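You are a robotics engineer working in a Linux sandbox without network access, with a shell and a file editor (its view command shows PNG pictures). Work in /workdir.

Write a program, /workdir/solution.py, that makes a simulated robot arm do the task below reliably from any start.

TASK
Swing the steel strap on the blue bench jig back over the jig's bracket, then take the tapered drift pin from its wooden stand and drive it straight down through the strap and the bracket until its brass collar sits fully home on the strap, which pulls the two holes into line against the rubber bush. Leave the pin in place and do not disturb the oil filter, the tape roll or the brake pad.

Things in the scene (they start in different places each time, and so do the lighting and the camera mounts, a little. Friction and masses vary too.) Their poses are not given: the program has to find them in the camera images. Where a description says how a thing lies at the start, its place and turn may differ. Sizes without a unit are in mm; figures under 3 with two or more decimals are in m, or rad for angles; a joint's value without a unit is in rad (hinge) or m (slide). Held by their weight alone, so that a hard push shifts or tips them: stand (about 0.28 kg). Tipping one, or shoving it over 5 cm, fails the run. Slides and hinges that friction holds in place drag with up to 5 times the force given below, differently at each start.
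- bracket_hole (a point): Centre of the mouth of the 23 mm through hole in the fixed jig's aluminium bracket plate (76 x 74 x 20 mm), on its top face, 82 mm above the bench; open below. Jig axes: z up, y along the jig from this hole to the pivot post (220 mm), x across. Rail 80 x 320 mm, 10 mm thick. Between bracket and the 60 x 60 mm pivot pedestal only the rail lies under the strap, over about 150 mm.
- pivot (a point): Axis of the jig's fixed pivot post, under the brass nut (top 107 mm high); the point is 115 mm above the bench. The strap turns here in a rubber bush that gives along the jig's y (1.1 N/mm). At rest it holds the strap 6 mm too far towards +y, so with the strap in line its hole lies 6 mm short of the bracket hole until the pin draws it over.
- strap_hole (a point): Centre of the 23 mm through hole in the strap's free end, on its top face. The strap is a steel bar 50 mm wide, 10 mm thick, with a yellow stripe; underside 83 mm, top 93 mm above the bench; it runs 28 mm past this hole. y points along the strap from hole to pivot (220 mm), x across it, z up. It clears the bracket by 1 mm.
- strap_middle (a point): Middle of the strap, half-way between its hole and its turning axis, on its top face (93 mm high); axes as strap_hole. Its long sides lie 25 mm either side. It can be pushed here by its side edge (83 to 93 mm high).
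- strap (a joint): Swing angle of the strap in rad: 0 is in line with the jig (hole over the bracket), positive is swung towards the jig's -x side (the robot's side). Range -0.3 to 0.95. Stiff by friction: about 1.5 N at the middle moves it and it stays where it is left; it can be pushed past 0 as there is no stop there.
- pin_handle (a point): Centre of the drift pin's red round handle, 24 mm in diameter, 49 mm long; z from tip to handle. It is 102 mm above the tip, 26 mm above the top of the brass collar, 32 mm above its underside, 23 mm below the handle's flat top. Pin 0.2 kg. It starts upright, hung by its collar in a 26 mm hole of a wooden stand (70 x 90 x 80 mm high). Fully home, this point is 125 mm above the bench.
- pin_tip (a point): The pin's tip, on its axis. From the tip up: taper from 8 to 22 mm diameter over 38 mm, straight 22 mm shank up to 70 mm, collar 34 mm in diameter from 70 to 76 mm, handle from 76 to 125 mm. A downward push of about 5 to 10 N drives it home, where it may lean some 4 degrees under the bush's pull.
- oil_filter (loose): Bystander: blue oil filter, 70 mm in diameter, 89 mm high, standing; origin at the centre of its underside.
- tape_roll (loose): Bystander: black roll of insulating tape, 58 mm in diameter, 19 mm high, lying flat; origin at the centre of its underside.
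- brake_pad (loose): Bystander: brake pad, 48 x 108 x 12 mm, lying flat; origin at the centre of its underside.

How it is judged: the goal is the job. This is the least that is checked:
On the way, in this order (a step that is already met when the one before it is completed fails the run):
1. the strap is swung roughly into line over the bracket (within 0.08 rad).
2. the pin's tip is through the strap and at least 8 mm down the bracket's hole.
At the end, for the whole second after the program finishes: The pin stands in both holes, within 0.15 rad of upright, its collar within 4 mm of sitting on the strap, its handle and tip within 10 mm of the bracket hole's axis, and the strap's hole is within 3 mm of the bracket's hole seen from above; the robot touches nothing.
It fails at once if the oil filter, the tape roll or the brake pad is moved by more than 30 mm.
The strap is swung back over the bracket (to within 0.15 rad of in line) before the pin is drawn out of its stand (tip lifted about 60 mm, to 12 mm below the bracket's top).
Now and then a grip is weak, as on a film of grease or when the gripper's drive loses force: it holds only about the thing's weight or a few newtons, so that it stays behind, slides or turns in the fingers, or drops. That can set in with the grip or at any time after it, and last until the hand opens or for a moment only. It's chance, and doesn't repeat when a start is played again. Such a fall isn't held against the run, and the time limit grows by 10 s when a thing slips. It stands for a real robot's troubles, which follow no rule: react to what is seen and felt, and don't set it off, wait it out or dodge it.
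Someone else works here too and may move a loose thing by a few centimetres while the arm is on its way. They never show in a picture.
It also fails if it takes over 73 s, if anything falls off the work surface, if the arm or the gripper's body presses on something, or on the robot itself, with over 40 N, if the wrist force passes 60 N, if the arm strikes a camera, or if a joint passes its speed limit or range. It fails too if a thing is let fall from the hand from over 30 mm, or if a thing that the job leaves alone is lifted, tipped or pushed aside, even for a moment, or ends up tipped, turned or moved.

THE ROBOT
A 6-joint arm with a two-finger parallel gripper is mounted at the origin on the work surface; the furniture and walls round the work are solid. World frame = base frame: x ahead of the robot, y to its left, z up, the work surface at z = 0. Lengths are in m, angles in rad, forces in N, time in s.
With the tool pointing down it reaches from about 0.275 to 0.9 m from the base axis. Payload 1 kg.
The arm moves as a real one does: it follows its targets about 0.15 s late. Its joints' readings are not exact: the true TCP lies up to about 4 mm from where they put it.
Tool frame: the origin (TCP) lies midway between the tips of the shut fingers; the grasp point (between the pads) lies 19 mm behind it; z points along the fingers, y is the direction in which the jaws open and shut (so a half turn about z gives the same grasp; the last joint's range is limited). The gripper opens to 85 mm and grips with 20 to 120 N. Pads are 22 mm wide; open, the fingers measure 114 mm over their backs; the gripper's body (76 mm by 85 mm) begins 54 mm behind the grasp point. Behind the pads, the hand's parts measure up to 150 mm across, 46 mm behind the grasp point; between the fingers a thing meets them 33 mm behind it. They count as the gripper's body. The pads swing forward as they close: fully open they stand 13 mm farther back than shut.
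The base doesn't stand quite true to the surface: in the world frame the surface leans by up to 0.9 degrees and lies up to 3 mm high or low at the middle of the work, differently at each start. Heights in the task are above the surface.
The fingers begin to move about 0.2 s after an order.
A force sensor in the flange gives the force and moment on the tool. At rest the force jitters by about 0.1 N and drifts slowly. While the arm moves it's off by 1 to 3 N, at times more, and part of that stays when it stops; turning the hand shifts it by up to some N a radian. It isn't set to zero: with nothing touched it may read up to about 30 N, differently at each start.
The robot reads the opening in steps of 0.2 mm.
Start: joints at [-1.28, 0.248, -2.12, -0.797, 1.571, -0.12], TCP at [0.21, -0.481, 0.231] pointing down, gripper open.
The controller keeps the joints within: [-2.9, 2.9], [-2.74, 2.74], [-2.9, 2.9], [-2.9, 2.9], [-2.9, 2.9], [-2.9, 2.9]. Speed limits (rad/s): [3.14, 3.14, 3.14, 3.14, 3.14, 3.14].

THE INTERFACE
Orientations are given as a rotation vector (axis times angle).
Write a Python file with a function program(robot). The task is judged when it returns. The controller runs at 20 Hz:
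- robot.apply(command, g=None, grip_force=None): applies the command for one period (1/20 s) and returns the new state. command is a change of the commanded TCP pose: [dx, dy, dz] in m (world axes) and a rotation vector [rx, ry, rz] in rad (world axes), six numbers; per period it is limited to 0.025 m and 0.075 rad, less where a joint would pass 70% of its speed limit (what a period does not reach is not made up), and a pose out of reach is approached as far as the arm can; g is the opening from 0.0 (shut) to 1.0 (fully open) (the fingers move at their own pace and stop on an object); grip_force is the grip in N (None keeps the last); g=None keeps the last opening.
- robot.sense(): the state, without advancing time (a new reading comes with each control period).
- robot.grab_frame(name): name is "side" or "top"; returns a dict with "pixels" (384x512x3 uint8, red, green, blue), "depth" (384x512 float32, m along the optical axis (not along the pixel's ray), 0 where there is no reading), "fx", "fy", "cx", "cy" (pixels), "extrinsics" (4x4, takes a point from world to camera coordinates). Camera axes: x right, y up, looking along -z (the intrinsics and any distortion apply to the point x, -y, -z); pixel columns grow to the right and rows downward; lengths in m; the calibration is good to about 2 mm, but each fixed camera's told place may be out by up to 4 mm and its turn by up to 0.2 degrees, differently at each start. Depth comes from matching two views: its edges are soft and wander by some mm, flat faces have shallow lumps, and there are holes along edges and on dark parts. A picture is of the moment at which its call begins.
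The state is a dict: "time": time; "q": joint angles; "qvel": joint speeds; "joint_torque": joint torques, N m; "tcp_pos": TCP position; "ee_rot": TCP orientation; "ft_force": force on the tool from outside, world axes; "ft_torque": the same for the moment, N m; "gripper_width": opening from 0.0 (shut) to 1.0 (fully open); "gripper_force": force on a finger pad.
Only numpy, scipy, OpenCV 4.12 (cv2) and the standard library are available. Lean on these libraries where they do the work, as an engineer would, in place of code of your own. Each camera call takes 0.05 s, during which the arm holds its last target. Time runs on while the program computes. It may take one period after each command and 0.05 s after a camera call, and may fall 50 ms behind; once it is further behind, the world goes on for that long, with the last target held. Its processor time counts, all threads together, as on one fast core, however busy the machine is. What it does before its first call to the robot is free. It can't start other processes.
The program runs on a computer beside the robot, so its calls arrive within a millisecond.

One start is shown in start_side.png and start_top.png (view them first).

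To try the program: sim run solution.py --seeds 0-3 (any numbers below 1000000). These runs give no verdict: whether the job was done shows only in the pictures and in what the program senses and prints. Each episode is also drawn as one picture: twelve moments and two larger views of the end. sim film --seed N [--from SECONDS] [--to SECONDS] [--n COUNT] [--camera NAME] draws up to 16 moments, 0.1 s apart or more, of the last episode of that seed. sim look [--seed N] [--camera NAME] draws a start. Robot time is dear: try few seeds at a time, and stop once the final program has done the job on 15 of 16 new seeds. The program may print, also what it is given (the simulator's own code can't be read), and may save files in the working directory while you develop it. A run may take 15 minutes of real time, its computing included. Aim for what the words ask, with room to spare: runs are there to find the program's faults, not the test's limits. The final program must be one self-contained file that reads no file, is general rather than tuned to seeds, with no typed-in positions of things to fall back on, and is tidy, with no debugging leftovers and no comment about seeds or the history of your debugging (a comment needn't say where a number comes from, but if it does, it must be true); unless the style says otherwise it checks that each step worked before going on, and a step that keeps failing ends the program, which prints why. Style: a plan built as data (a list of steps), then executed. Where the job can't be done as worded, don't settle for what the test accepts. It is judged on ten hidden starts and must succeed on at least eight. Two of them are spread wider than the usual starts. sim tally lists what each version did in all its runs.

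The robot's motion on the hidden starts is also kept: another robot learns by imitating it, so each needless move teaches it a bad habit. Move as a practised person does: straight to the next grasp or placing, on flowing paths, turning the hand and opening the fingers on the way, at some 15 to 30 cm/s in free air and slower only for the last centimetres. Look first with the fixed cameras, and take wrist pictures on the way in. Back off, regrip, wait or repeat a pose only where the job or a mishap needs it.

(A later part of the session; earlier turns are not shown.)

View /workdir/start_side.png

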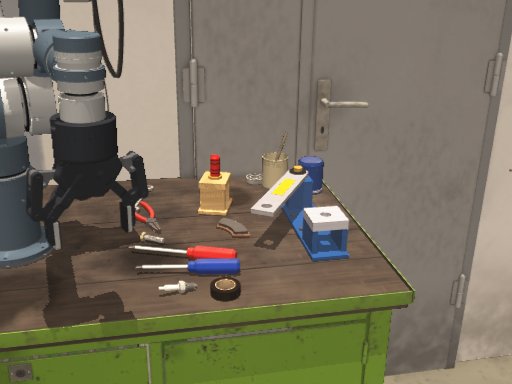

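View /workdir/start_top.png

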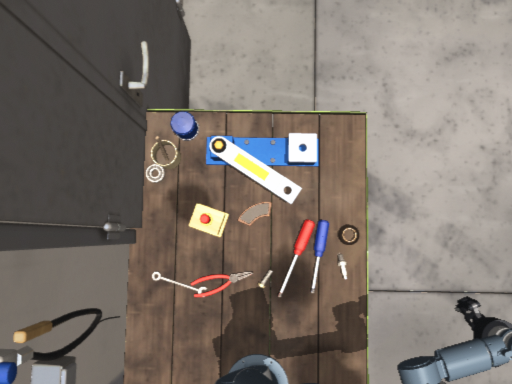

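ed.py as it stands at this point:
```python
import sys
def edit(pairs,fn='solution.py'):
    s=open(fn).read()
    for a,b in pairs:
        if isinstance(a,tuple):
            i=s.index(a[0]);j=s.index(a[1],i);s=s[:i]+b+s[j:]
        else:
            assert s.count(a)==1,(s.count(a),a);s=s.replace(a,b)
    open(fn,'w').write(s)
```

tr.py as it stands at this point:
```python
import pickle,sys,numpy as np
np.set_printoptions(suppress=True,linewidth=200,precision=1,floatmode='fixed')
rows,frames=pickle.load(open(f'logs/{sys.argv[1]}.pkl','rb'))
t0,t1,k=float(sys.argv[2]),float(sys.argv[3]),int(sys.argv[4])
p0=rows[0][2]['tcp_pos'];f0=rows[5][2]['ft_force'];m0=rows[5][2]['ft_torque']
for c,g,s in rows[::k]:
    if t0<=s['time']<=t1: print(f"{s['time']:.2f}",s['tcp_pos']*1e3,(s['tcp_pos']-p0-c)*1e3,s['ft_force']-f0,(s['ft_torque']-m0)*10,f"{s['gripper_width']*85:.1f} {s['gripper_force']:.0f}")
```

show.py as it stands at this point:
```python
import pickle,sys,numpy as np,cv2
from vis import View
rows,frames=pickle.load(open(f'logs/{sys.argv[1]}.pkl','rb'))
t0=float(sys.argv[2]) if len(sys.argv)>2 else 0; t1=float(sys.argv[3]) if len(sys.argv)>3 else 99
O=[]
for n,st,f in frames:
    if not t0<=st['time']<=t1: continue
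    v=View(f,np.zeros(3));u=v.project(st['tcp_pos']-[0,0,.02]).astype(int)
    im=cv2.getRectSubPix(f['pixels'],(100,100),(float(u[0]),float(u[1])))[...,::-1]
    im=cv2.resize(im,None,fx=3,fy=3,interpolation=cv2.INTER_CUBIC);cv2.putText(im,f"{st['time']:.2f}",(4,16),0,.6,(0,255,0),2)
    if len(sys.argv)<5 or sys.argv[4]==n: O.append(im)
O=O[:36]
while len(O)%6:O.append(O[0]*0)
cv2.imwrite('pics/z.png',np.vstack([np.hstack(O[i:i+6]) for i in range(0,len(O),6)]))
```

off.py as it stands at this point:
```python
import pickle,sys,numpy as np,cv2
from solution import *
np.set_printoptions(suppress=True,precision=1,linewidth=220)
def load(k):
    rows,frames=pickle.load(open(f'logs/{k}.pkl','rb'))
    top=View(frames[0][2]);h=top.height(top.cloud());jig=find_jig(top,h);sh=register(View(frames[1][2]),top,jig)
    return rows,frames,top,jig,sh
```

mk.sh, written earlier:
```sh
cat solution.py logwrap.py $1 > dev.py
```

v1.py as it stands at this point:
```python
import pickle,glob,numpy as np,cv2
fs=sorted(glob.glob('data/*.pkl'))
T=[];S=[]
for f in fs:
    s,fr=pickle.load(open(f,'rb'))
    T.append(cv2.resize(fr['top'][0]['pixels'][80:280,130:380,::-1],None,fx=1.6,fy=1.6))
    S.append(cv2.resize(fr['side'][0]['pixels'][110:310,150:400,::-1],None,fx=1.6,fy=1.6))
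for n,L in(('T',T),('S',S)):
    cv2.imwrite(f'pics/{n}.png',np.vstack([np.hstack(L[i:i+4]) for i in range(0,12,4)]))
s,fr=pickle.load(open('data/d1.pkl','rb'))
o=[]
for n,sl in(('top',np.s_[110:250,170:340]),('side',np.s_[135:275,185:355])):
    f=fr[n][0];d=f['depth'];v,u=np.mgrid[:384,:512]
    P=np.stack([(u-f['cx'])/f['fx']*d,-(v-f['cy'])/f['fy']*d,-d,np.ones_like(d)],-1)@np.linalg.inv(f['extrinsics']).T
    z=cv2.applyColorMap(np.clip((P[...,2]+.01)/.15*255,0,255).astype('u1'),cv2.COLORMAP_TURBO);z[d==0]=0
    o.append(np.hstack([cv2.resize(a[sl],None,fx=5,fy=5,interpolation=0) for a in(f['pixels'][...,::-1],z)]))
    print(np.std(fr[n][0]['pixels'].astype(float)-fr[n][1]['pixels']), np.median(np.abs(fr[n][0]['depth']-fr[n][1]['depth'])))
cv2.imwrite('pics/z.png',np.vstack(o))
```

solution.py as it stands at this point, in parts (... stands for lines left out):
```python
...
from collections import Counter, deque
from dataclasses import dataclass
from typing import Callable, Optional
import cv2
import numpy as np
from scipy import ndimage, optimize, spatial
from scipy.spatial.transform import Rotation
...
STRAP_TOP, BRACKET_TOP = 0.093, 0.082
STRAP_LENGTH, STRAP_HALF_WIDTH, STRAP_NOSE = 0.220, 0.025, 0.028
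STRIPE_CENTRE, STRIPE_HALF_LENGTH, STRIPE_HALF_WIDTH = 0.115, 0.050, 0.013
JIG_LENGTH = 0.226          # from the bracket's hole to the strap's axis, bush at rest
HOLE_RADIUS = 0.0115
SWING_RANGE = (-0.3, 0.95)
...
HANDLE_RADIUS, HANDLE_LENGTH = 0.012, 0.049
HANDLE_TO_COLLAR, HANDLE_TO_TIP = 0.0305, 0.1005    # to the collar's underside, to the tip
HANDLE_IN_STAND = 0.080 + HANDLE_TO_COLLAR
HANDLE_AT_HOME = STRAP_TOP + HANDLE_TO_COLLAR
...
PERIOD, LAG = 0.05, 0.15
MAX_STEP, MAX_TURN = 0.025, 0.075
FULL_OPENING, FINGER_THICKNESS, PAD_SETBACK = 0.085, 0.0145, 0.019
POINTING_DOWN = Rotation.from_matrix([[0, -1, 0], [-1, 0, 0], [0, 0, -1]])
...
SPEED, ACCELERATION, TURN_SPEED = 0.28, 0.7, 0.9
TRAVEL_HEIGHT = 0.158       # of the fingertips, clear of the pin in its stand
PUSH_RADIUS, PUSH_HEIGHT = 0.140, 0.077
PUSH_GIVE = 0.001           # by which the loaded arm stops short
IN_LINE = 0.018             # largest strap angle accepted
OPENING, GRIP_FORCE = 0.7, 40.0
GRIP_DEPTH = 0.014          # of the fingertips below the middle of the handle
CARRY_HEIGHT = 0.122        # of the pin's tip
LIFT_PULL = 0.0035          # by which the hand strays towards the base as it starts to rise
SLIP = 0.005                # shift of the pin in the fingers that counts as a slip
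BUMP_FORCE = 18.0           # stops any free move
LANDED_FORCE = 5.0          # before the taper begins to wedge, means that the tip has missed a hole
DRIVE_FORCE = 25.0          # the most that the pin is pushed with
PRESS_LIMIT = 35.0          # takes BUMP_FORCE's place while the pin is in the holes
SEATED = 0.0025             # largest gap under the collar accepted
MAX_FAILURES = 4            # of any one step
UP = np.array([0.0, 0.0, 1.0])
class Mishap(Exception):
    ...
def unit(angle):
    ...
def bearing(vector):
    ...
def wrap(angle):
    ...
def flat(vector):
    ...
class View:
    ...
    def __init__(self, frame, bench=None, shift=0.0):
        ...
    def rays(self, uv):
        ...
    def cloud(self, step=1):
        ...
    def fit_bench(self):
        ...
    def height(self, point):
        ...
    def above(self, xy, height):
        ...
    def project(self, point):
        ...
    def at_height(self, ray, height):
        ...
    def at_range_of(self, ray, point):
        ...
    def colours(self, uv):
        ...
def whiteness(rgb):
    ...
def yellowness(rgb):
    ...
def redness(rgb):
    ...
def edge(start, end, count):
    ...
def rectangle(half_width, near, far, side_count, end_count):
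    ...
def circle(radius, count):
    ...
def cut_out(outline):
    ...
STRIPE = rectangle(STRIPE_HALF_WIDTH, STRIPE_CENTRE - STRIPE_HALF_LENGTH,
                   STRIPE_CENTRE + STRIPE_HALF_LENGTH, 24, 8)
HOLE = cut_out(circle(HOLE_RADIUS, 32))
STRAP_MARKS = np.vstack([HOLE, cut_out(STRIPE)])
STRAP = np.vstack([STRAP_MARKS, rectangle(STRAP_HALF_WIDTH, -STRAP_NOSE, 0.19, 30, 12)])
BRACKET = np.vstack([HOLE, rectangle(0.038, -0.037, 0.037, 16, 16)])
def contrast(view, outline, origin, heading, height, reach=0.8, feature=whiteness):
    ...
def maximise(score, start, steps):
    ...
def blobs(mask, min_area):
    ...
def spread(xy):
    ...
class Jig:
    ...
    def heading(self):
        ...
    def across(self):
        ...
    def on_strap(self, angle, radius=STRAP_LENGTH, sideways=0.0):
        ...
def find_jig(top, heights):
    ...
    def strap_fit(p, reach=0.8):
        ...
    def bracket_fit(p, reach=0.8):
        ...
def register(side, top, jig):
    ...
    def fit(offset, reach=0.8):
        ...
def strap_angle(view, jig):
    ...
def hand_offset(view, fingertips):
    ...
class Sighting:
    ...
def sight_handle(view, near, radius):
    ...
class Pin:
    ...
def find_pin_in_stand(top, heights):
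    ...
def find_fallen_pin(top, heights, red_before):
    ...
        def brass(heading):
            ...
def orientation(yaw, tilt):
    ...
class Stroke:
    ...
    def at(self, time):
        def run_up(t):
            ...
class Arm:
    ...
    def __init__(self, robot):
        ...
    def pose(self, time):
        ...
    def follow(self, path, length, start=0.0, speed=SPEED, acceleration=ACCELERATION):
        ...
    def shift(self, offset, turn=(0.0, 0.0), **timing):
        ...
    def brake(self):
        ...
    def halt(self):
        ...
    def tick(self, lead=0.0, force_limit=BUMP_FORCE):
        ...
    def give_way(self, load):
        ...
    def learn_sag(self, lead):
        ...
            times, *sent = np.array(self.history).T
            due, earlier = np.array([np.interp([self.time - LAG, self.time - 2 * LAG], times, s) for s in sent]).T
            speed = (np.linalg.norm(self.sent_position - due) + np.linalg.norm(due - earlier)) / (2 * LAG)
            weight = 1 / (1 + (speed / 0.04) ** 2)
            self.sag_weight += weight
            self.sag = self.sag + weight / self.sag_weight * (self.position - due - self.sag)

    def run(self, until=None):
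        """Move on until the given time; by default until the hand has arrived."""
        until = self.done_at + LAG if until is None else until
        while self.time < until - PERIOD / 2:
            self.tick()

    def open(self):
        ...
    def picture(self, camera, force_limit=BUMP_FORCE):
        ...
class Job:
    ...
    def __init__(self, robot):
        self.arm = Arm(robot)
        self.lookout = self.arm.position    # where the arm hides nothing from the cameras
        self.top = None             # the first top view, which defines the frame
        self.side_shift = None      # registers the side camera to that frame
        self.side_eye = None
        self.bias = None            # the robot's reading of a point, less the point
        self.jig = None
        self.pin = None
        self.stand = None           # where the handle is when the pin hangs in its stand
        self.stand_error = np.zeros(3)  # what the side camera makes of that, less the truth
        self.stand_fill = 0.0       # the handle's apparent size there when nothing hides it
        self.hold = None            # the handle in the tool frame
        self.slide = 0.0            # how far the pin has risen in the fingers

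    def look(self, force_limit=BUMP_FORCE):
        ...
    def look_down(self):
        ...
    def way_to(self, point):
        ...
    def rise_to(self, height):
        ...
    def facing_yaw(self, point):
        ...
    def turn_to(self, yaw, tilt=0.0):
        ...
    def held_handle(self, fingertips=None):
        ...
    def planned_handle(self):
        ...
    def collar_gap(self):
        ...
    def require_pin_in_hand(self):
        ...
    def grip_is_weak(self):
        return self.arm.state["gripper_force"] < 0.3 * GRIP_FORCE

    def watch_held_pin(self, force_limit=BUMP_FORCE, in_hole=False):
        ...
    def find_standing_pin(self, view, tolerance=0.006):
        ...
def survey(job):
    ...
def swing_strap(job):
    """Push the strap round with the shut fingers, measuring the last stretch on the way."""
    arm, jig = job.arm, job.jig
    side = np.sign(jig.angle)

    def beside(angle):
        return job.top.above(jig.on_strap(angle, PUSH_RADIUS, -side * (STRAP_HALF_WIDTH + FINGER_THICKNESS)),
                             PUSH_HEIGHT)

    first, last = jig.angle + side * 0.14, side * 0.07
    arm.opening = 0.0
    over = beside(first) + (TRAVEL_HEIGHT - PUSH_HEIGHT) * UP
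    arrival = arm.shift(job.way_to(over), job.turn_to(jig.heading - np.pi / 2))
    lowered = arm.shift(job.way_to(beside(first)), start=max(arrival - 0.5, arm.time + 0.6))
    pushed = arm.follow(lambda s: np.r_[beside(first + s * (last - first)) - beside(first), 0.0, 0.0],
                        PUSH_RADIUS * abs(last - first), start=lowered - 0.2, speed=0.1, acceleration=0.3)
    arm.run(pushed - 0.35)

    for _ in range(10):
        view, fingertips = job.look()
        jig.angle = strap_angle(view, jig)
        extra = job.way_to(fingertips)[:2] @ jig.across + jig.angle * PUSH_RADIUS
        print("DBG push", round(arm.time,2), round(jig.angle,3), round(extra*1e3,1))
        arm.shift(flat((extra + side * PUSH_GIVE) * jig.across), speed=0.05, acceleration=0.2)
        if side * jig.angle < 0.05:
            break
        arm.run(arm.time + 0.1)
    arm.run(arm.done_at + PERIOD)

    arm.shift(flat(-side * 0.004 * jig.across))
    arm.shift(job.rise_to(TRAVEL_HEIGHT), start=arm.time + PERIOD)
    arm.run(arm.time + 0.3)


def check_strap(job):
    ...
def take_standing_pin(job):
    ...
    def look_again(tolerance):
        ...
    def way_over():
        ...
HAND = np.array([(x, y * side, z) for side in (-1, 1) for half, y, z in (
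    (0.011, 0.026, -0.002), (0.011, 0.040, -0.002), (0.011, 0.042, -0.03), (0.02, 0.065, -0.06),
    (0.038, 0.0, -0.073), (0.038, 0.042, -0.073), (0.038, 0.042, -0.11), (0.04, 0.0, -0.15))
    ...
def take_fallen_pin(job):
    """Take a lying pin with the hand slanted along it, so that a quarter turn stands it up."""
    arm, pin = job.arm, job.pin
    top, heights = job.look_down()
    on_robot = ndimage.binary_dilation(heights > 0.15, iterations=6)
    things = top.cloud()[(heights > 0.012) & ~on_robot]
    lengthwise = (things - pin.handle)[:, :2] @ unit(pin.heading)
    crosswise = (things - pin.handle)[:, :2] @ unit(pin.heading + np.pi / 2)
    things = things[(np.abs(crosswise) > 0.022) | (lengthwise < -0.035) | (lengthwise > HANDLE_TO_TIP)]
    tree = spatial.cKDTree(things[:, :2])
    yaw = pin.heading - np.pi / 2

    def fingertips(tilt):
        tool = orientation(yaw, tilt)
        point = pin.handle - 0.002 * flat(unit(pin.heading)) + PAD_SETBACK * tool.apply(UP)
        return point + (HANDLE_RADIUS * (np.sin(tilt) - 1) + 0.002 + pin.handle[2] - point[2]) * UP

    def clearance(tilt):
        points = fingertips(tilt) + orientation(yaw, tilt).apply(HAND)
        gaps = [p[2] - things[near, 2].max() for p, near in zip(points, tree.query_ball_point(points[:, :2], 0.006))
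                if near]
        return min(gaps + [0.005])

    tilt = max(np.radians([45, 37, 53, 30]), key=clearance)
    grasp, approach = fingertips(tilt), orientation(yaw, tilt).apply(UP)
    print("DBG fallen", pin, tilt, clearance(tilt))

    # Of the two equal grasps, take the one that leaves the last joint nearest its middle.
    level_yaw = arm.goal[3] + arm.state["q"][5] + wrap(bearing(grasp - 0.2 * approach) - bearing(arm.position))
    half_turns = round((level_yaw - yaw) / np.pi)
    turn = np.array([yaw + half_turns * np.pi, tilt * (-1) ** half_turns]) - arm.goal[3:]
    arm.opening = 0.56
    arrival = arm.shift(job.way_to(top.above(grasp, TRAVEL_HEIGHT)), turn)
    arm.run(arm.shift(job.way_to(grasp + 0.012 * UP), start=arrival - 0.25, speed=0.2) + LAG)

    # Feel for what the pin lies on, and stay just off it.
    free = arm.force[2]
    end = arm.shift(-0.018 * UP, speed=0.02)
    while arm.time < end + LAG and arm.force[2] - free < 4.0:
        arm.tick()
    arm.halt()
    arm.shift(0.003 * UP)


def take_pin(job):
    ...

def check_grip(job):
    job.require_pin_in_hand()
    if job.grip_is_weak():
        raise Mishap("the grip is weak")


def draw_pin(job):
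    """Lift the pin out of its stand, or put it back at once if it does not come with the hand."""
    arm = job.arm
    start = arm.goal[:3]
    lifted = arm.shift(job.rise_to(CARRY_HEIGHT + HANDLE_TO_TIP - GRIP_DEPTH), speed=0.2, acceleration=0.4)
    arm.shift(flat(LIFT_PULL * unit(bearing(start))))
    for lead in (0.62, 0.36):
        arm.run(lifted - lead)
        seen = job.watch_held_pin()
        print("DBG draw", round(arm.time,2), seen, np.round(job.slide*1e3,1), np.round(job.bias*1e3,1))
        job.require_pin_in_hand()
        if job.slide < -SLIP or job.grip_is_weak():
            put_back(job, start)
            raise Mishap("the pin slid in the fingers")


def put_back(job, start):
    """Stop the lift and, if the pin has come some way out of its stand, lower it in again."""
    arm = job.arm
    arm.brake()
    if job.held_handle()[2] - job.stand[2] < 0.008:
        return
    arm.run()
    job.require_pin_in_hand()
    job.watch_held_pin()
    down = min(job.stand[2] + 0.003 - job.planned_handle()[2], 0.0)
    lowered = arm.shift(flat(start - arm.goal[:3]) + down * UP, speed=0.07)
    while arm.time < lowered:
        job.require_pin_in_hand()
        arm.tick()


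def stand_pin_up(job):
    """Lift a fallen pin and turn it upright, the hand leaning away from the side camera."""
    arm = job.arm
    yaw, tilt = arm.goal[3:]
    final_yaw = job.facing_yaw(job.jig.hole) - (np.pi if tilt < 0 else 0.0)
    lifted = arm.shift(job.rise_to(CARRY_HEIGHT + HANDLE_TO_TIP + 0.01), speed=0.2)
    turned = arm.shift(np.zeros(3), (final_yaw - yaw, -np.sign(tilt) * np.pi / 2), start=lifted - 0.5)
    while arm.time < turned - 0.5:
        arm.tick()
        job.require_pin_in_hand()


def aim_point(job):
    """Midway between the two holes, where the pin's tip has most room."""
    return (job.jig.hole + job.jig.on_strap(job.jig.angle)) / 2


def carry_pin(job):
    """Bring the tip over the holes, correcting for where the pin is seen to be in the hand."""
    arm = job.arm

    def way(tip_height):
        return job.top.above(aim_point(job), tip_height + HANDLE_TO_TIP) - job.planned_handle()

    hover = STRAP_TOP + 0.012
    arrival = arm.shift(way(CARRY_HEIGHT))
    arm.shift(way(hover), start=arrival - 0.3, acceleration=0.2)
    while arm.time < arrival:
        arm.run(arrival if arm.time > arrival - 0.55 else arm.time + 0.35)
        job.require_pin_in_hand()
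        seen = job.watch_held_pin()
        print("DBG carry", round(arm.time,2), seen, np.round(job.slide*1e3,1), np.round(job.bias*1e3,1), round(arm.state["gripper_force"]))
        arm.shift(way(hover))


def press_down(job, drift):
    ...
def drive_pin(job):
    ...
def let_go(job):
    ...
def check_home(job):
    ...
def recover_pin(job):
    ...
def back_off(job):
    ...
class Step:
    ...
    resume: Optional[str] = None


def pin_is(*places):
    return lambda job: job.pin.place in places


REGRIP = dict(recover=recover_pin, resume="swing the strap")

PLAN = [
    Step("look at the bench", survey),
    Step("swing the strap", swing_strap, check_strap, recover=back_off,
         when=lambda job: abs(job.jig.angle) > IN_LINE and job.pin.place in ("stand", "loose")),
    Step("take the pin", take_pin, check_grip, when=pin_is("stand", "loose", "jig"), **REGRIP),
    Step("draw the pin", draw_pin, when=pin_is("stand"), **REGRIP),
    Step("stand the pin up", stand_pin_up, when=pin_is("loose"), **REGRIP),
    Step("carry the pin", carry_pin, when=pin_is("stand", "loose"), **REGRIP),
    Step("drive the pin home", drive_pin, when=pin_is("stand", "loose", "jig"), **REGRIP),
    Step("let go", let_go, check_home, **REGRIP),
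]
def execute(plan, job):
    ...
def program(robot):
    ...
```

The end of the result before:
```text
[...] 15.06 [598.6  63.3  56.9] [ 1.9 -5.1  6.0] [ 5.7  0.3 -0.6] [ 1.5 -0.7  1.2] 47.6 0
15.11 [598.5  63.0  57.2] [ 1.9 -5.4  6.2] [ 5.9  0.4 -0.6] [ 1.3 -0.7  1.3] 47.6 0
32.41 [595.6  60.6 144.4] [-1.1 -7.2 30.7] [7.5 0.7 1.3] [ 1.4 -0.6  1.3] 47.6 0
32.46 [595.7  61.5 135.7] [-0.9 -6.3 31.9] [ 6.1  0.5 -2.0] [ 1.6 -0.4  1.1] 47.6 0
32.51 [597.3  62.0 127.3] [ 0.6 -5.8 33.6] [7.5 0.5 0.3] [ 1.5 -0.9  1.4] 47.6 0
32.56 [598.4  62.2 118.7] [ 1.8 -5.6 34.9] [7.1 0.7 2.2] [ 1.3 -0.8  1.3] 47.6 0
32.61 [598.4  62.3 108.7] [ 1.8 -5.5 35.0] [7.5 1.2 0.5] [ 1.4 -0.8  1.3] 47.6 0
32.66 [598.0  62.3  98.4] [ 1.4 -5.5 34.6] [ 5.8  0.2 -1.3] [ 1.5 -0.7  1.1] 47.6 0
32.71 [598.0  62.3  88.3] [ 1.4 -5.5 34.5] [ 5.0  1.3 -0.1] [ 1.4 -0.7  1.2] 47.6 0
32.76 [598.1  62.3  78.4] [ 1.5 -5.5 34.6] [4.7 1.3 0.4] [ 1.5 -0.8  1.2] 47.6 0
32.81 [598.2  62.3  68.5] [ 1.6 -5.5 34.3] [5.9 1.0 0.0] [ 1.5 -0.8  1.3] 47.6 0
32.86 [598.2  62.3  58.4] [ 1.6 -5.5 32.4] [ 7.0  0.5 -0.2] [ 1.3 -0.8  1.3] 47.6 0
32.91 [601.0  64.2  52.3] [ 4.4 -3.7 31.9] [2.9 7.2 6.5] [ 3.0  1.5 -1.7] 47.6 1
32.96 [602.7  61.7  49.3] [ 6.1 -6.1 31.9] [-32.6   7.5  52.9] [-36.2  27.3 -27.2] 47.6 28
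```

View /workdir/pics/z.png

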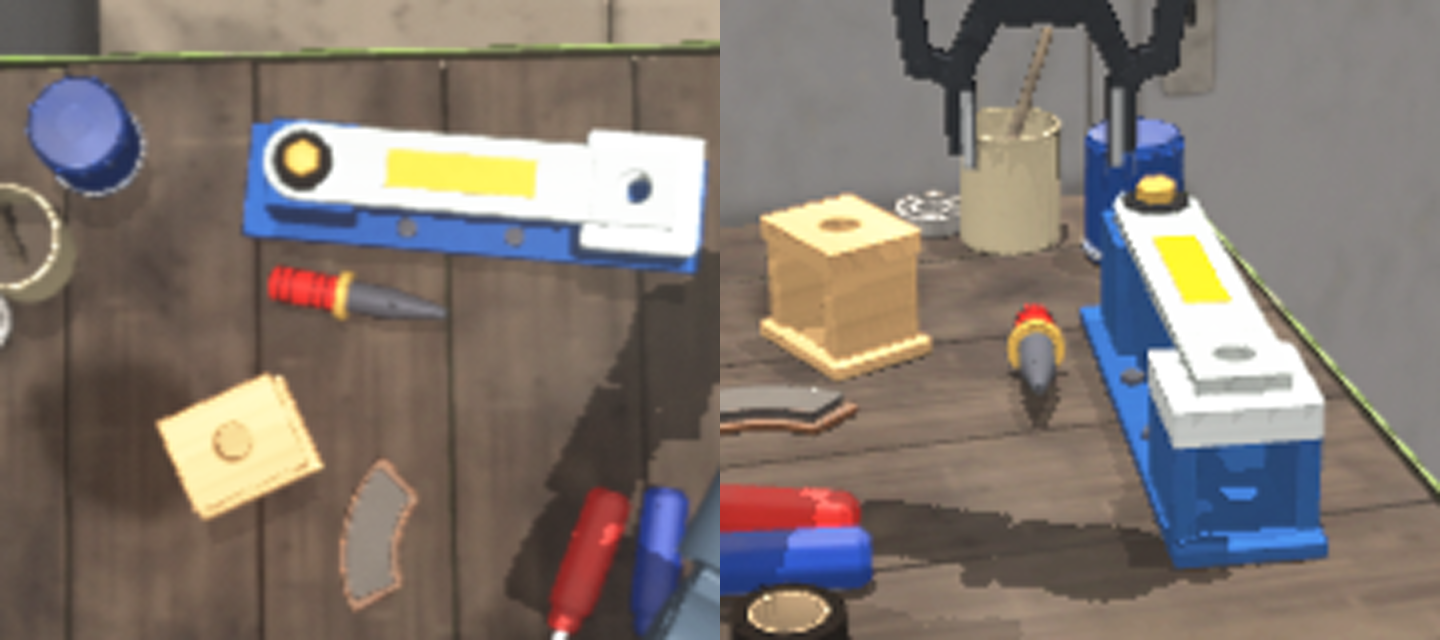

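```bash
cd /workdir; cat > e6.py <<'E'
from ed import edit
edit([
("""    print("DBG fallen", pin, tilt, clearance(tilt))
""","""    print("DBG fallen", pin, tilt, clearance(tilt))
    cramped = clearance(tilt) < 0
    if cramped and job.tried_cramped:
        raise Mishap("there is no room for the hand where the pin lies")
    job.tried_cramped = cramped
"""),
("start=arrival - 0.25, speed=0.2) + LAG)","start=arrival - 0.25,\n                      speed=0.04 if cramped else 0.12) + LAG)"),
("    job.tried_cramped = cramped\n","    job.tried_cramped |= cramped\n"),
("        self.slide = 0.0            # how far the pin has risen in the fingers\n","        self.slide = 0.0            # how far the pin has risen in the fingers\n        self.tried_cramped = False  # has the hand already felt its way down to a pin close to something?\n"),
])
E
python3 e6.py
cat > f.py <<'E'
def slow_let_go(job):
    arm=job.arm; o=[]
    end=arm.shift(flat(0.0023*unit(arm.goal[3]+np.pi/2)),(0,-0.06),acceleration=0.1)
    for i in range(30):
        l=arm.force-FREE[0]; n=np.linalg.norm(l[:2])
        if n>.5: arm.base=arm.base+np.r_[min(.003*(n-.5),.015)*PERIOD*l[:2]/n,0,0,0]
        arm.tick()
        if i%5==0: print("L",np.round(l,1))
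    arm.opening=OPENING
    for i in range(10):
        arm.tick(); v,_=job.look(); s=sight_handle(v,v.above(job.jig.hole,HANDLE_AT_HOME),.03)
        o.append(f"{arm.width*1e3:.0f}:{(v.height(v.at_range_of(s.ray,flat(job.jig.hole)))-HANDLE_AT_HOME)*1e3:.1f}")
    print("REL",*o)
    let_go(job)
FREE=[0]
def PRE(name,job):
    if name=="drive the pin home": FREE[0]=job.arm.force
PLAN[-1]=dataclasses.replace(PLAN[-1],act=slow_let_go)
E
sh mk.sh f.py; sim run dev.py --seeds 6-7 | grep -v 'DBG \(push\|stand\|carry\|draw\|strap\)'
```

```text
seed 6: ran (17.26 s, 0.16 s of it while the program computed)
  peaks (forces smoothed over 0.04 s; joint_speed as a share of its limit): {'wrist_N': 6.58, 'joint_speed': 0.27}
  printed:
    DBG grip 7.56 [-1.1  1.9  0.6] 0.02290222482435597 39.458006191416644 [  1.    0.  -13.2]
    DBG press 11.61 170.3 -0.3 [ 0.9 -0.5  1. ]
    DBG press 11.96 153.9 -0.4 [1.9 1.4 1.6]
    DBG press 12.31 136.0 -0.7 [2.5 2.1 1.9]
    DBG press 12.66 124.0 -0.7 [2.4 2.8 1.2]
    L [2.5 2.9 1.1]
    L [-0.1  1.2  0.7]
    L [-2.1 -2.2 -0.6]
    L [-1.6 -4.5 -1.6]
    L [-1.8 -3.5 -1.4]
    L [ 0.5 -1.9 -1.6]
    REL 23:0.5 23:0.4 36:-2.3 51:-6.8 59:-6.8 60:-6.8 60:-6.8 60:-6.8 60:-6.8 60:-6.8
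    DBG home [ 0.3 -0.1]
    Done: the pin is home, its collar -6.7 mm from the strap's top face.
    log 79518
seed 7: ran (16.66 s, 0.06 s of it while the program computed)
  peaks (forces smoothed over 0.04 s; joint_speed as a share of its limit): {'wrist_N': 5.93, 'joint_speed': 0.27}
  printed:
    DBG grip 6.96 [-0.5  1.4  0.5] 0.02290222482435597 39.41965967416763 [  0.9   0.  -13.5]
    DBG press 11.11 170.3 0.4 [ 0.3 -0.2 -0.2]
    DBG press 11.46 154.2 -0.2 [-0.2  1.2  1.1]
    DBG press 11.81 136.0 -0.9 [1.  1.  1.8]
    DBG press 12.16 124.5 -1.0 [2.9 1.5 1. ]
    L [3.6 1.3 1.9]
    L [1.4 2.6 1.2]
    L [-1.4  0.7  0.2]
    L [-4.7 -2.7 -0.8]
    L [-2.9 -4.  -0.3]
    L [ 1.  -5.  -2.4]
    REL 23:0.8 23:0.5 36:-2.3 51:-6.7 59:-6.6 60:-6.6 60:-6.6 60:-6.6 60:-6.6 60:-6.6
    DBG home [ 0. -0.]
    Done: the pin is home, its collar -6.1 mm from the strap's top face.
    log 84857
seed 6 drawn, picture: /workdir/pics/film_32_6.png
seed 7 drawn, picture: /workdir/pics/film_32_7.png
2 run
```

```bash
cd /workdir; cat > f.py <<'E'
def slow_let_go(job):
    arm=job.arm; o=[]
    arm.opening=OPENING
    for i in range(16):
        arm.tick(); v,_=job.look(); s=sight_handle(v,v.above(job.jig.hole,HANDLE_AT_HOME),.03)
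        o.append(f"{arm.width*1e3:.0f}:{(v.height(v.at_range_of(s.ray,flat(job.jig.hole)))-HANDLE_AT_HOME)*1e3:.1f}")
    print("REL",*o)
    let_go(job)
PLAN[-1]=dataclasses.replace(PLAN[-1],act=slow_let_go)
E
sh mk.sh f.py; for s in 8 14; do sim run dev.py --seeds $s | grep -v 'DBG \(push\|stand\|carry\|draw\|strap\)'; done
```

```text
seed 8: ran (18.11 s, 0.11 s of it while the program computed)
  peaks (forces smoothed over 0.04 s; joint_speed as a share of its limit): {'wrist_N': 5.42, 'joint_speed': 0.29}
  printed:
    DBG grip 7.01 [ 0.9 -1.7 -1.2] 0.02290222482435597 39.49526025855448 [  0.8   0.  -13.3]
    7.6 s, draw the pin: the pin slid in the fingers
    DBG grip 9.36 [ 1.1 -1.7 -1.2] 0.02290222482435597 39.534084455663105 [  0.6   0.  -13.4]
    DBG press 13.41 170.4 -0.3 [1.9 0.1 0. ]
    DBG press 13.76 153.4 -0.3 [1.  2.3 0.5]
    DBG press 14.11 135.5 -0.6 [1.1 2.8 0.6]
    DBG press 14.46 124.3 -0.9 [1.2 4.1 0.7]
    REL 23:-0.4 23:-0.4 36:0.5 51:-0.2 59:-0.3 60:-0.3 60:-0.3 60:-0.2 60:-0.2 60:-0.2 60:-0.2 60:-0.2 60:-0.2 60:-0.2 60:-0.2 60:-0.2
    DBG home [ 0.3 -0.1]
    Done: the pin is home, its collar -0.2 mm from the strap's top face.
    log 5981
seed 8 drawn, picture: /workdir/pics/film_33_8.png
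1 run
seed 14: ran (16.12 s, 0.17 s of it while the program computed)
  peaks (forces smoothed over 0.04 s; joint_speed as a share of its limit): {'wrist_N': 5.39, 'joint_speed': 0.27}
  printed:
    DBG grip 7.11 [ 2.5 -4.  -0.3] 0.02290222482435597 39.24693927168846 [  0.8   0.  -13.5]
    DBG press 11.36 170.3 -2.0 [-0.4  1.  -0.5]
    DBG press 11.71 154.2 -3.1 [-0.6  1.9  1.3]
    DBG press 12.06 135.7 -3.4 [1.5 0.8 1.2]
    DBG press 12.41 124.7 -3.2 [2.7 1.  1.7]
    REL 23:-0.1 23:-0.3 36:0.3 51:-0.2 59:-0.3 60:-0.3 60:-0.2 60:-0.2 60:-0.2 60:-0.2 60:-0.3 60:-0.2 60:-0.2 60:-0.2 60:-0.2 60:-0.2
    DBG home [-1.   0.4]
    Done: the pin is home, its collar -0.2 mm from the strap's top face.
    log 17576
seed 14 drawn, picture: /workdir/pics/film_34_14.png
1 run
```

```bash
cd /workdir; python3 tr.py 5981 6.8 9.6 1; python3 show.py 5981 6 10.5; sim tally | tail -3
```

View /workdir/pics/z.png

```text
6.81 [504.6 158.5  97.2] [ 2.4 -4.6  8.8] [-0.6  2.2 -1.0] [ 0.8 -0.7  0.5] 46.4 0
6.86 [504.4 158.4  96.9] [ 2.3 -4.7  8.6] [-0.4  1.9 -0.9] [ 0.6 -0.7  0.6] 38.8 0
6.91 [504.2 158.4  96.6] [ 2.2 -4.7  8.3] [-0.1  2.3 -0.9] [ 0.7 -0.8  0.5] 31.4 0
6.96 [504.0 158.5  96.4] [ 1.9 -4.5  8.1] [-0.2  3.8 -0.9] [ 1.9 -1.6  0.5] 23.9 1
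7.01 [504.3 158.4  96.6] [ 2.3 -4.6  8.3] [-0.3  2.6  1.5] [0.7 0.3 0.5] 22.9 39
7.06 [504.3 158.4  96.5] [ 1.6 -4.8  8.2] [-1.1  2.2  1.1] [0.7 1.5 0.6] 22.9 40
7.11 [504.4 158.4  96.5] [-0.5 -5.4  7.7] [-0.9  2.3  2.5] [0.6 2.0 0.6] 22.9 40
7.16 [504.5 158.4  96.5] [-0.8 -5.5  6.2] [-0.3  2.6  1.6] [ 1.1 -0.2  0.5] 22.9 39
7.21 [504.7 158.6  96.4] [-0.6 -5.4  3.3] [-1.5  2.4  1.9] [0.9 1.8 0.6] 22.9 40
7.26 [504.8 158.6  96.1] [-0.4 -5.3 -1.1] [-0.0  2.7 -0.5] [ 1.2 -0.8  0.4] 23.5 14
7.31 [504.2 158.3  96.2] [-1.1 -5.6 -6.9] [ 0.9  3.0 -3.3] [ 0.7 -1.6  0.6] 23.5 11
7.36 [503.4 158.1  98.3] [ -1.9  -5.8 -12.0] [-0.9  2.4 -4.0] [ 0.6 -0.7  0.5] 23.5 11
7.41 [503.9 158.4 103.5] [ -1.4  -5.6 -15.4] [-2.4  1.9 -3.7] [ 0.8 -0.3  0.5] 23.5 9
7.46 [504.8 158.4 110.4] [ -0.5  -5.5 -17.9] [-1.0  2.4 -1.1] [ 0.7 -0.6  0.6] 23.5 7
7.51 [505.1 158.6 118.0] [ -0.2  -5.4 -25.2] [ 0.3  3.1 -0.3] [ 0.8 -0.6  0.5] 23.5 6
7.61 [506.0 158.8 137.4] [  0.7  -5.1 -10.8] [-0.9  3.8 -0.1] [ 0.5 -0.3  0.5] 19.0 0
7.66 [507.8 159.2 145.8] [ 2.4 -4.7 -2.4] [-0.2  3.9  0.0] [ 0.8 -1.3  0.6] 11.1 0
7.71 [507.3 159.0 150.3] [ 1.9 -5.0  2.1] [-1.0  3.0 -0.5] [ 0.4 -0.6  0.6] 3.1 0
7.76 [506.8 159.1 152.6] [ 1.4 -4.8  4.4] [-0.1  3.7 -0.1] [ 0.9 -0.6  0.5] 0.0 0
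7.81 [506.4 158.8 153.5] [ 1.1 -5.2  5.2] [ 0.1  2.3 -0.6] [ 0.4 -0.8  0.5] 6.0 0
7.86 [506.1 158.9 153.7] [ 0.7 -5.0  5.4] [-0.4  2.6 -1.0] [ 0.8 -0.6  0.5] 13.4 0
7.91 [506.0 158.8 153.9] [ 0.6 -5.1  5.5] [-0.1  2.3 -1.4] [ 0.7 -0.7  0.5] 20.8 0
7.96 [506.1 158.8 154.1] [ 0.7 -5.1  5.7] [-0.5  2.4 -1.2] [ 0.7 -0.7  0.5] 28.3 0
8.01 [506.2 158.9 154.4] [ 0.8 -5.0  5.9] [-0.2  2.5 -0.8] [ 0.8 -0.6  0.5] 35.7 0
8.06 [506.4 158.8 154.6] [ 0.9 -5.1  6.1] [-0.2  2.3 -1.2] [ 0.6 -0.7  0.5] 43.1 0
8.11 [506.5 158.9 154.9] [ 1.0 -5.0  6.3] [-0.5  2.6 -0.9] [ 0.7 -0.7  0.5] 50.5 0
8.16 [506.6 158.9 155.1] [ 1.1 -5.0  6.5] [-0.1  2.0 -1.3] [ 0.7 -0.7  0.5] 57.8 0
8.26 [506.8 159.0 155.4] [ 1.3 -4.9  7.0] [-0.3  2.2 -1.5] [ 0.7 -0.7  0.6] 59.6 0
8.31 [506.8 158.9 155.5] [ 1.4 -4.9  8.2] [-0.2  2.2 -1.3] [ 0.7 -0.7  0.5] 59.6 0
8.36 [506.8 159.0 155.5] [ 1.4 -4.8 11.0] [-0.0  2.4 -1.4] [ 0.7 -0.6  0.5] 59.6 0
8.41 [506.8 158.9 155.4] [ 1.6 -4.8 15.6] [-0.3  2.0 -1.4] [ 0.6 -0.5  0.5] 59.6 0
8.46 [507.9 159.3 155.1] [ 2.9 -4.3 21.6] [-0.1  2.8 -0.9] [ 0.7 -0.5  0.6] 59.6 0
8.51 [509.6 159.5 153.0] [ 4.7 -3.9 26.8] [-0.2  2.9  0.4] [ 0.7 -1.1  0.5] 59.6 0
8.56 [509.4 159.5 147.7] [ 4.8 -3.8 29.1] [-1.1  2.8 -0.3] [ 0.8 -0.8  0.6] 59.6 0
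8.61 [508.3 159.3 140.5] [ 4.0 -3.7 33.1] [-0.0  3.4  0.7] [ 0.7 -0.5  0.5] 59.6 0
8.71 [507.3 159.0 124.9] [ 3.1 -3.7 27.4] [ 0.5  2.5 -2.7] [ 0.8 -1.0  0.6] 59.6 0
8.76 [506.6 158.9 118.4] [ 2.5 -3.7 25.7] [-1.4  3.5 -1.0] [ 0.5 -0.2  0.5] 59.6 0
8.81 [507.5 159.2 112.7] [ 3.5 -3.4 22.8] [ 1.2  4.2 -0.5] [ 1.1 -1.3  0.6] 59.6 0
8.86 [506.8 158.7 106.4] [ 2.8 -3.8 17.6] [ 0.6  2.6 -1.4] [ 0.4 -0.8  0.6] 59.6 0
8.91 [506.0 158.9 101.6] [ 2.0 -3.6 13.1] [ 0.7  2.9 -2.0] [ 1.0 -0.5  0.6] 59.6 0
8.96 [505.9 158.7  99.1] [ 1.9 -3.8 10.5] [ 0.9  1.7 -1.2] [ 0.7 -0.8  0.5] 59.6 0
9.01 [506.0 158.8  97.9] [ 2.1 -3.7  9.3] [ 0.3  2.1 -1.0] [ 0.7 -0.8  0.5] 59.6 0
9.06 [506.1 158.9  97.4] [ 2.1 -3.6  8.9] [ 0.1  2.5 -0.9] [ 0.8 -0.7  0.6] 59.6 0
9.11 [506.2 158.7  97.2] [ 2.2 -3.7  8.7] [ 0.2  2.1 -0.6] [ 0.7 -0.8  0.4] 53.8 0
9.16 [506.1 158.5  97.0] [ 2.2 -3.9  8.5] [ 0.0  2.1 -0.8] [ 0.8 -0.8  0.5] 46.4 0
9.21 [506.0 158.3  96.8] [ 2.1 -4.1  8.3] [-0.2  2.3 -1.3] [ 0.7 -0.7  0.5] 38.8 0
9.26 [505.9 158.1  96.6] [ 2.0 -4.3  8.2] [-0.3  2.9 -1.0] [ 0.7 -0.8  0.6] 31.4 0
9.31 [505.7 158.1  96.4] [ 1.8 -4.3  8.0] [-0.8  3.9 -0.8] [1.9 0.3 0.6] 23.9 0
9.36 [505.8 158.0  96.5] [ 1.9 -4.4  8.1] [-1.6  3.0  2.2] [0.8 3.0 0.6] 22.9 40
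9.41 [505.8 158.0  96.5] [ 1.2 -4.6  8.0] [-1.7  2.9  2.1] [1.5 3.2 0.7] 22.9 40
9.46 [505.9 158.0  96.5] [-0.9 -5.3  7.5] [-2.7  2.9  3.2] [1.4 4.7 0.7] 22.9 40
9.51 [506.0 157.9  96.5] [-1.2 -5.4  6.0] [-2.8  3.0  4.6] [1.2 4.8 0.6] 22.9 40
9.56 [506.4 158.0  96.5] [-0.8 -5.4  3.3] [-3.1  2.6  2.7] [0.7 4.3 0.7] 22.9 40
version 18, dev.py: 2 runs, on seeds 6-7; peak wrist force 7 N, highest fall 1 mm, largest shift of a thing to be left alone 0 mm
version 19, dev.py: 2 runs, on seeds 8,14; peak wrist force 5 N, highest fall 0 mm, largest shift of a thing to be left alone 2 mm
The program as it stands hasn't run.
```

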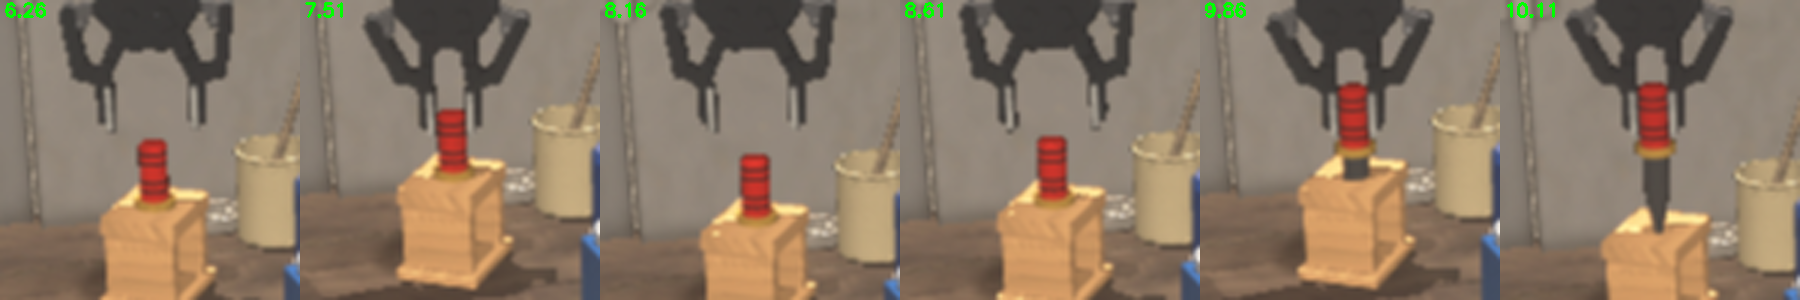

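```bash
cd /workdir; cat > e7.py <<'E'
from ed import edit
edit([
(("    def run(self, until=None):","    def open("),'''    def run(self, until=None, watch=None):
        """Move on until the given time, by default until the hand has arrived, calling `watch`
        after each period."""
        until = self.done_at + LAG if until is None else until
        while self.time < until - PERIOD / 2:
            self.tick()
            if watch:
                watch()

'''),
("< 0.3 * GRIP_FORCE","< 0.45 * GRIP_FORCE"),
("    side = np.sign(jig.angle)\n","    side, start_angle = np.sign(jig.angle), jig.angle\n"),
("    for _ in range(10):\n        view, fingertips","    for _ in range(15):\n        view, fingertips"),
("        if side * jig.angle < 0.05:\n","        if side * jig.angle < min(0.05, side * start_angle - 0.008):\n"),
(("def draw_pin(","def aim_point"),'''def draw_pin(job):
    """Lift the pin out of its stand, or put it back at once if the grip fails."""
    arm = job.arm
    start = arm.goal[:3]

    def watch_grip():
        job.require_pin_in_hand()
        if job.slide < -SLIP or job.grip_is_weak():
            put_back(job, start)
            raise Mishap("the grip on the pin gave way")

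    lifted = arm.shift(job.rise_to(CARRY_HEIGHT + HANDLE_TO_TIP - GRIP_DEPTH), speed=0.2, acceleration=0.4)
    arm.shift(flat(LIFT_PULL * unit(bearing(start))))
    for lead in (0.62, 0.36):
        arm.run(lifted - lead, watch_grip)
        job.watch_held_pin()
        watch_grip()


def put_back(job, start):
    """Stop the lift and, if the pin is coming out of its stand, lower it in again."""
    arm = job.arm
    arm.brake()
    if job.slide < -SLIP and job.held_handle()[2] - job.stand[2] < 0.008:
        return
    arm.run(watch=job.require_pin_in_hand)
    job.watch_held_pin()
    down = min(job.stand[2] + 0.003 - job.planned_handle()[2], 0.0)
    arm.run(arm.shift(flat(start - arm.goal[:3]) + down * UP, speed=0.07), job.require_pin_in_hand)


def stand_pin_up(job):
    """Lift a fallen pin and turn it upright, the hand leaning away from the side camera."""
    arm = job.arm
    yaw, tilt = arm.goal[3:]
    final_yaw = job.facing_yaw(job.jig.hole) - (np.pi if tilt < 0 else 0.0)
    lifted = arm.shift(job.rise_to(CARRY_HEIGHT + HANDLE_TO_TIP + 0.01), speed=0.2)
    turned = arm.shift(np.zeros(3), (final_yaw - yaw, -np.sign(tilt) * np.pi / 2), start=lifted - 0.5)
    arm.run(turned - 0.5, job.require_pin_in_hand)


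'''),
("""else arm.time + 0.35)
        job.require_pin_in_hand()
        seen = job.watch_held_pin()
""","""else arm.time + 0.35, job.require_pin_in_hand)
        job.watch_held_pin()
"""),
])
s=open('solution.py').read()
open('solution.py','w').write(''.join(l for l in s.splitlines(True) if 'DBG' not in l))
E
python3 e7.py
cat > f.py <<'E'
def PRE(name,job):
    global PUSH_GIVE
    if name=="swing the strap":
        PUSH_GIVE=0.006 if CTX['n'][name]==1 else 0.001
    print(name, round(job.arm.time,2), job.jig and round(job.jig.angle,3))
def HOOK(s,g,f):
    t=s.st['time']
    if CTX['step']=="draw the pin" and CTX['n']["draw the pin"]==1 and t-CTX['t0']>0.15:
        CTX['job'].grip_is_weak=lambda: CTX['n']["take the pin"]==1
    return g,f
E
sh mk.sh f.py; sim run dev.py --seeds 15
cat > o3.py <<'E'
from off import *
import glob
for f in sorted(glob.glob('data/*.pkl')):
    s,fr=pickle.load(open(f,'rb'));out=[];ref=None
    for gain,add in (((1,1,1),0),((.5,.5,.5),0),((1.35,1.35,1.35),0),((1.1,.95,.72),0),((.8,.95,1.15),0),((.8,.8,.8),45)):
        F={n:dict(fr[n][0],pixels=np.clip(fr[n][0]['pixels']*np.array(gain)+add,0,255).astype('u1')) for n in fr}
        try:
            top=View(F['top']);h=top.height(top.cloud());jig=find_jig(top,h);pin=find_pin_in_stand(top,h);sh=register(View(F['side']),top,jig)
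            sd=View(F['side'],top.bench,sh);a=strap_angle(sd,jig);si=sight_handle(sd,pin.handle,.01)
            x=np.r_[jig.hole,jig.axis,pin.handle[:2],sh,(a-jig.angle)*.22];ref=x if ref is None else ref
            out.append(f"{np.abs(x-ref).max()*1e3:.1f}/{si.fill if si else -1:.2f}")
        except Exception as e: out.append(repr(e)[:40])
    print(f[5:11],*out)
E
python3 o3.py
```

```text
seed 15: ran (20.26 s, 0.06 s of it while the program computed)
  peaks (forces smoothed over 0.04 s; joint_speed as a share of its limit): {'wrist_N': 5.44, 'joint_speed': 0.32}
  printed:
    look at the bench 0.0 None
    swing the strap 0.1 0.579
    5.1 s, swing the strap: the strap is -0.045 rad out of line
    swing the strap 5.21 -0.045
    take the pin 8.21 0.004
    draw the pin 11.06 0.004
    11.6 s, draw the pin: the grip on the pin gave way
    take the pin 12.11 0.004
    draw the pin 12.76 0.004
    carry the pin 13.56 0.004
    drive the pin home 15.71 0.004
    let go 18.06 0.004
    Done: the pin is home, its collar -7.0 mm from the strap's top face.
    log 11794
seed 15 drawn, picture: /workdir/pics/film_35_15.png
1 run
d0.pkl 0.0/0.97 0.1/0.94 0.7/0.95 0.7/1.01 0.2/0.90 0.2/0.90
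d1.pkl 0.0/0.96 0.4/0.95 2.1/0.96 1.5/1.00 0.6/0.89 0.3/0.92
e10908 0.0/0.90 0.6/0.89 1.9/0.90 1.2/1.03 0.5/0.86 0.3/0.84
e16716 0.0/0.94 0.4/0.93 1.6/0.96 1.1/0.99 0.2/0.88 AttributeError("'NoneType' object has no
e5981. 0.0/0.91 0.1/0.90 2.3/0.90 0.6/0.98 0.6/0.84 0.1/0.82
e7842. 0.0/0.98 0.2/0.94 1.2/0.98 0.6/1.01 0.2/0.88 0.1/0.87
e79518 0.0/0.97 0.3/0.94 0.8/0.97 0.9/0.99 0.3/0.93 0.7/0.92
e7993. 0.0/0.91 0.5/0.91 1.9/0.91 1.7/0.99 0.7/0.89 0.5/0.90
e84857 0.0/0.94 0.1/0.94 1.5/0.91 0.4/0.96 0.2/0.88 0.0/0.88
e8972. 0.0/0.92 0.1/0.91 1.4/0.92 1.5/0.98 0.1/0.82 0.4/0.82
e94222 0.0/0.99 0.1/0.93 2.8/0.99 1.2/1.00 0.5/0.81 0.4/0.80
e97616 0.0/0.91 0.5/0.89 1.3/0.90 1.2/0.96 0.9/0.88 0.3/0.87
```

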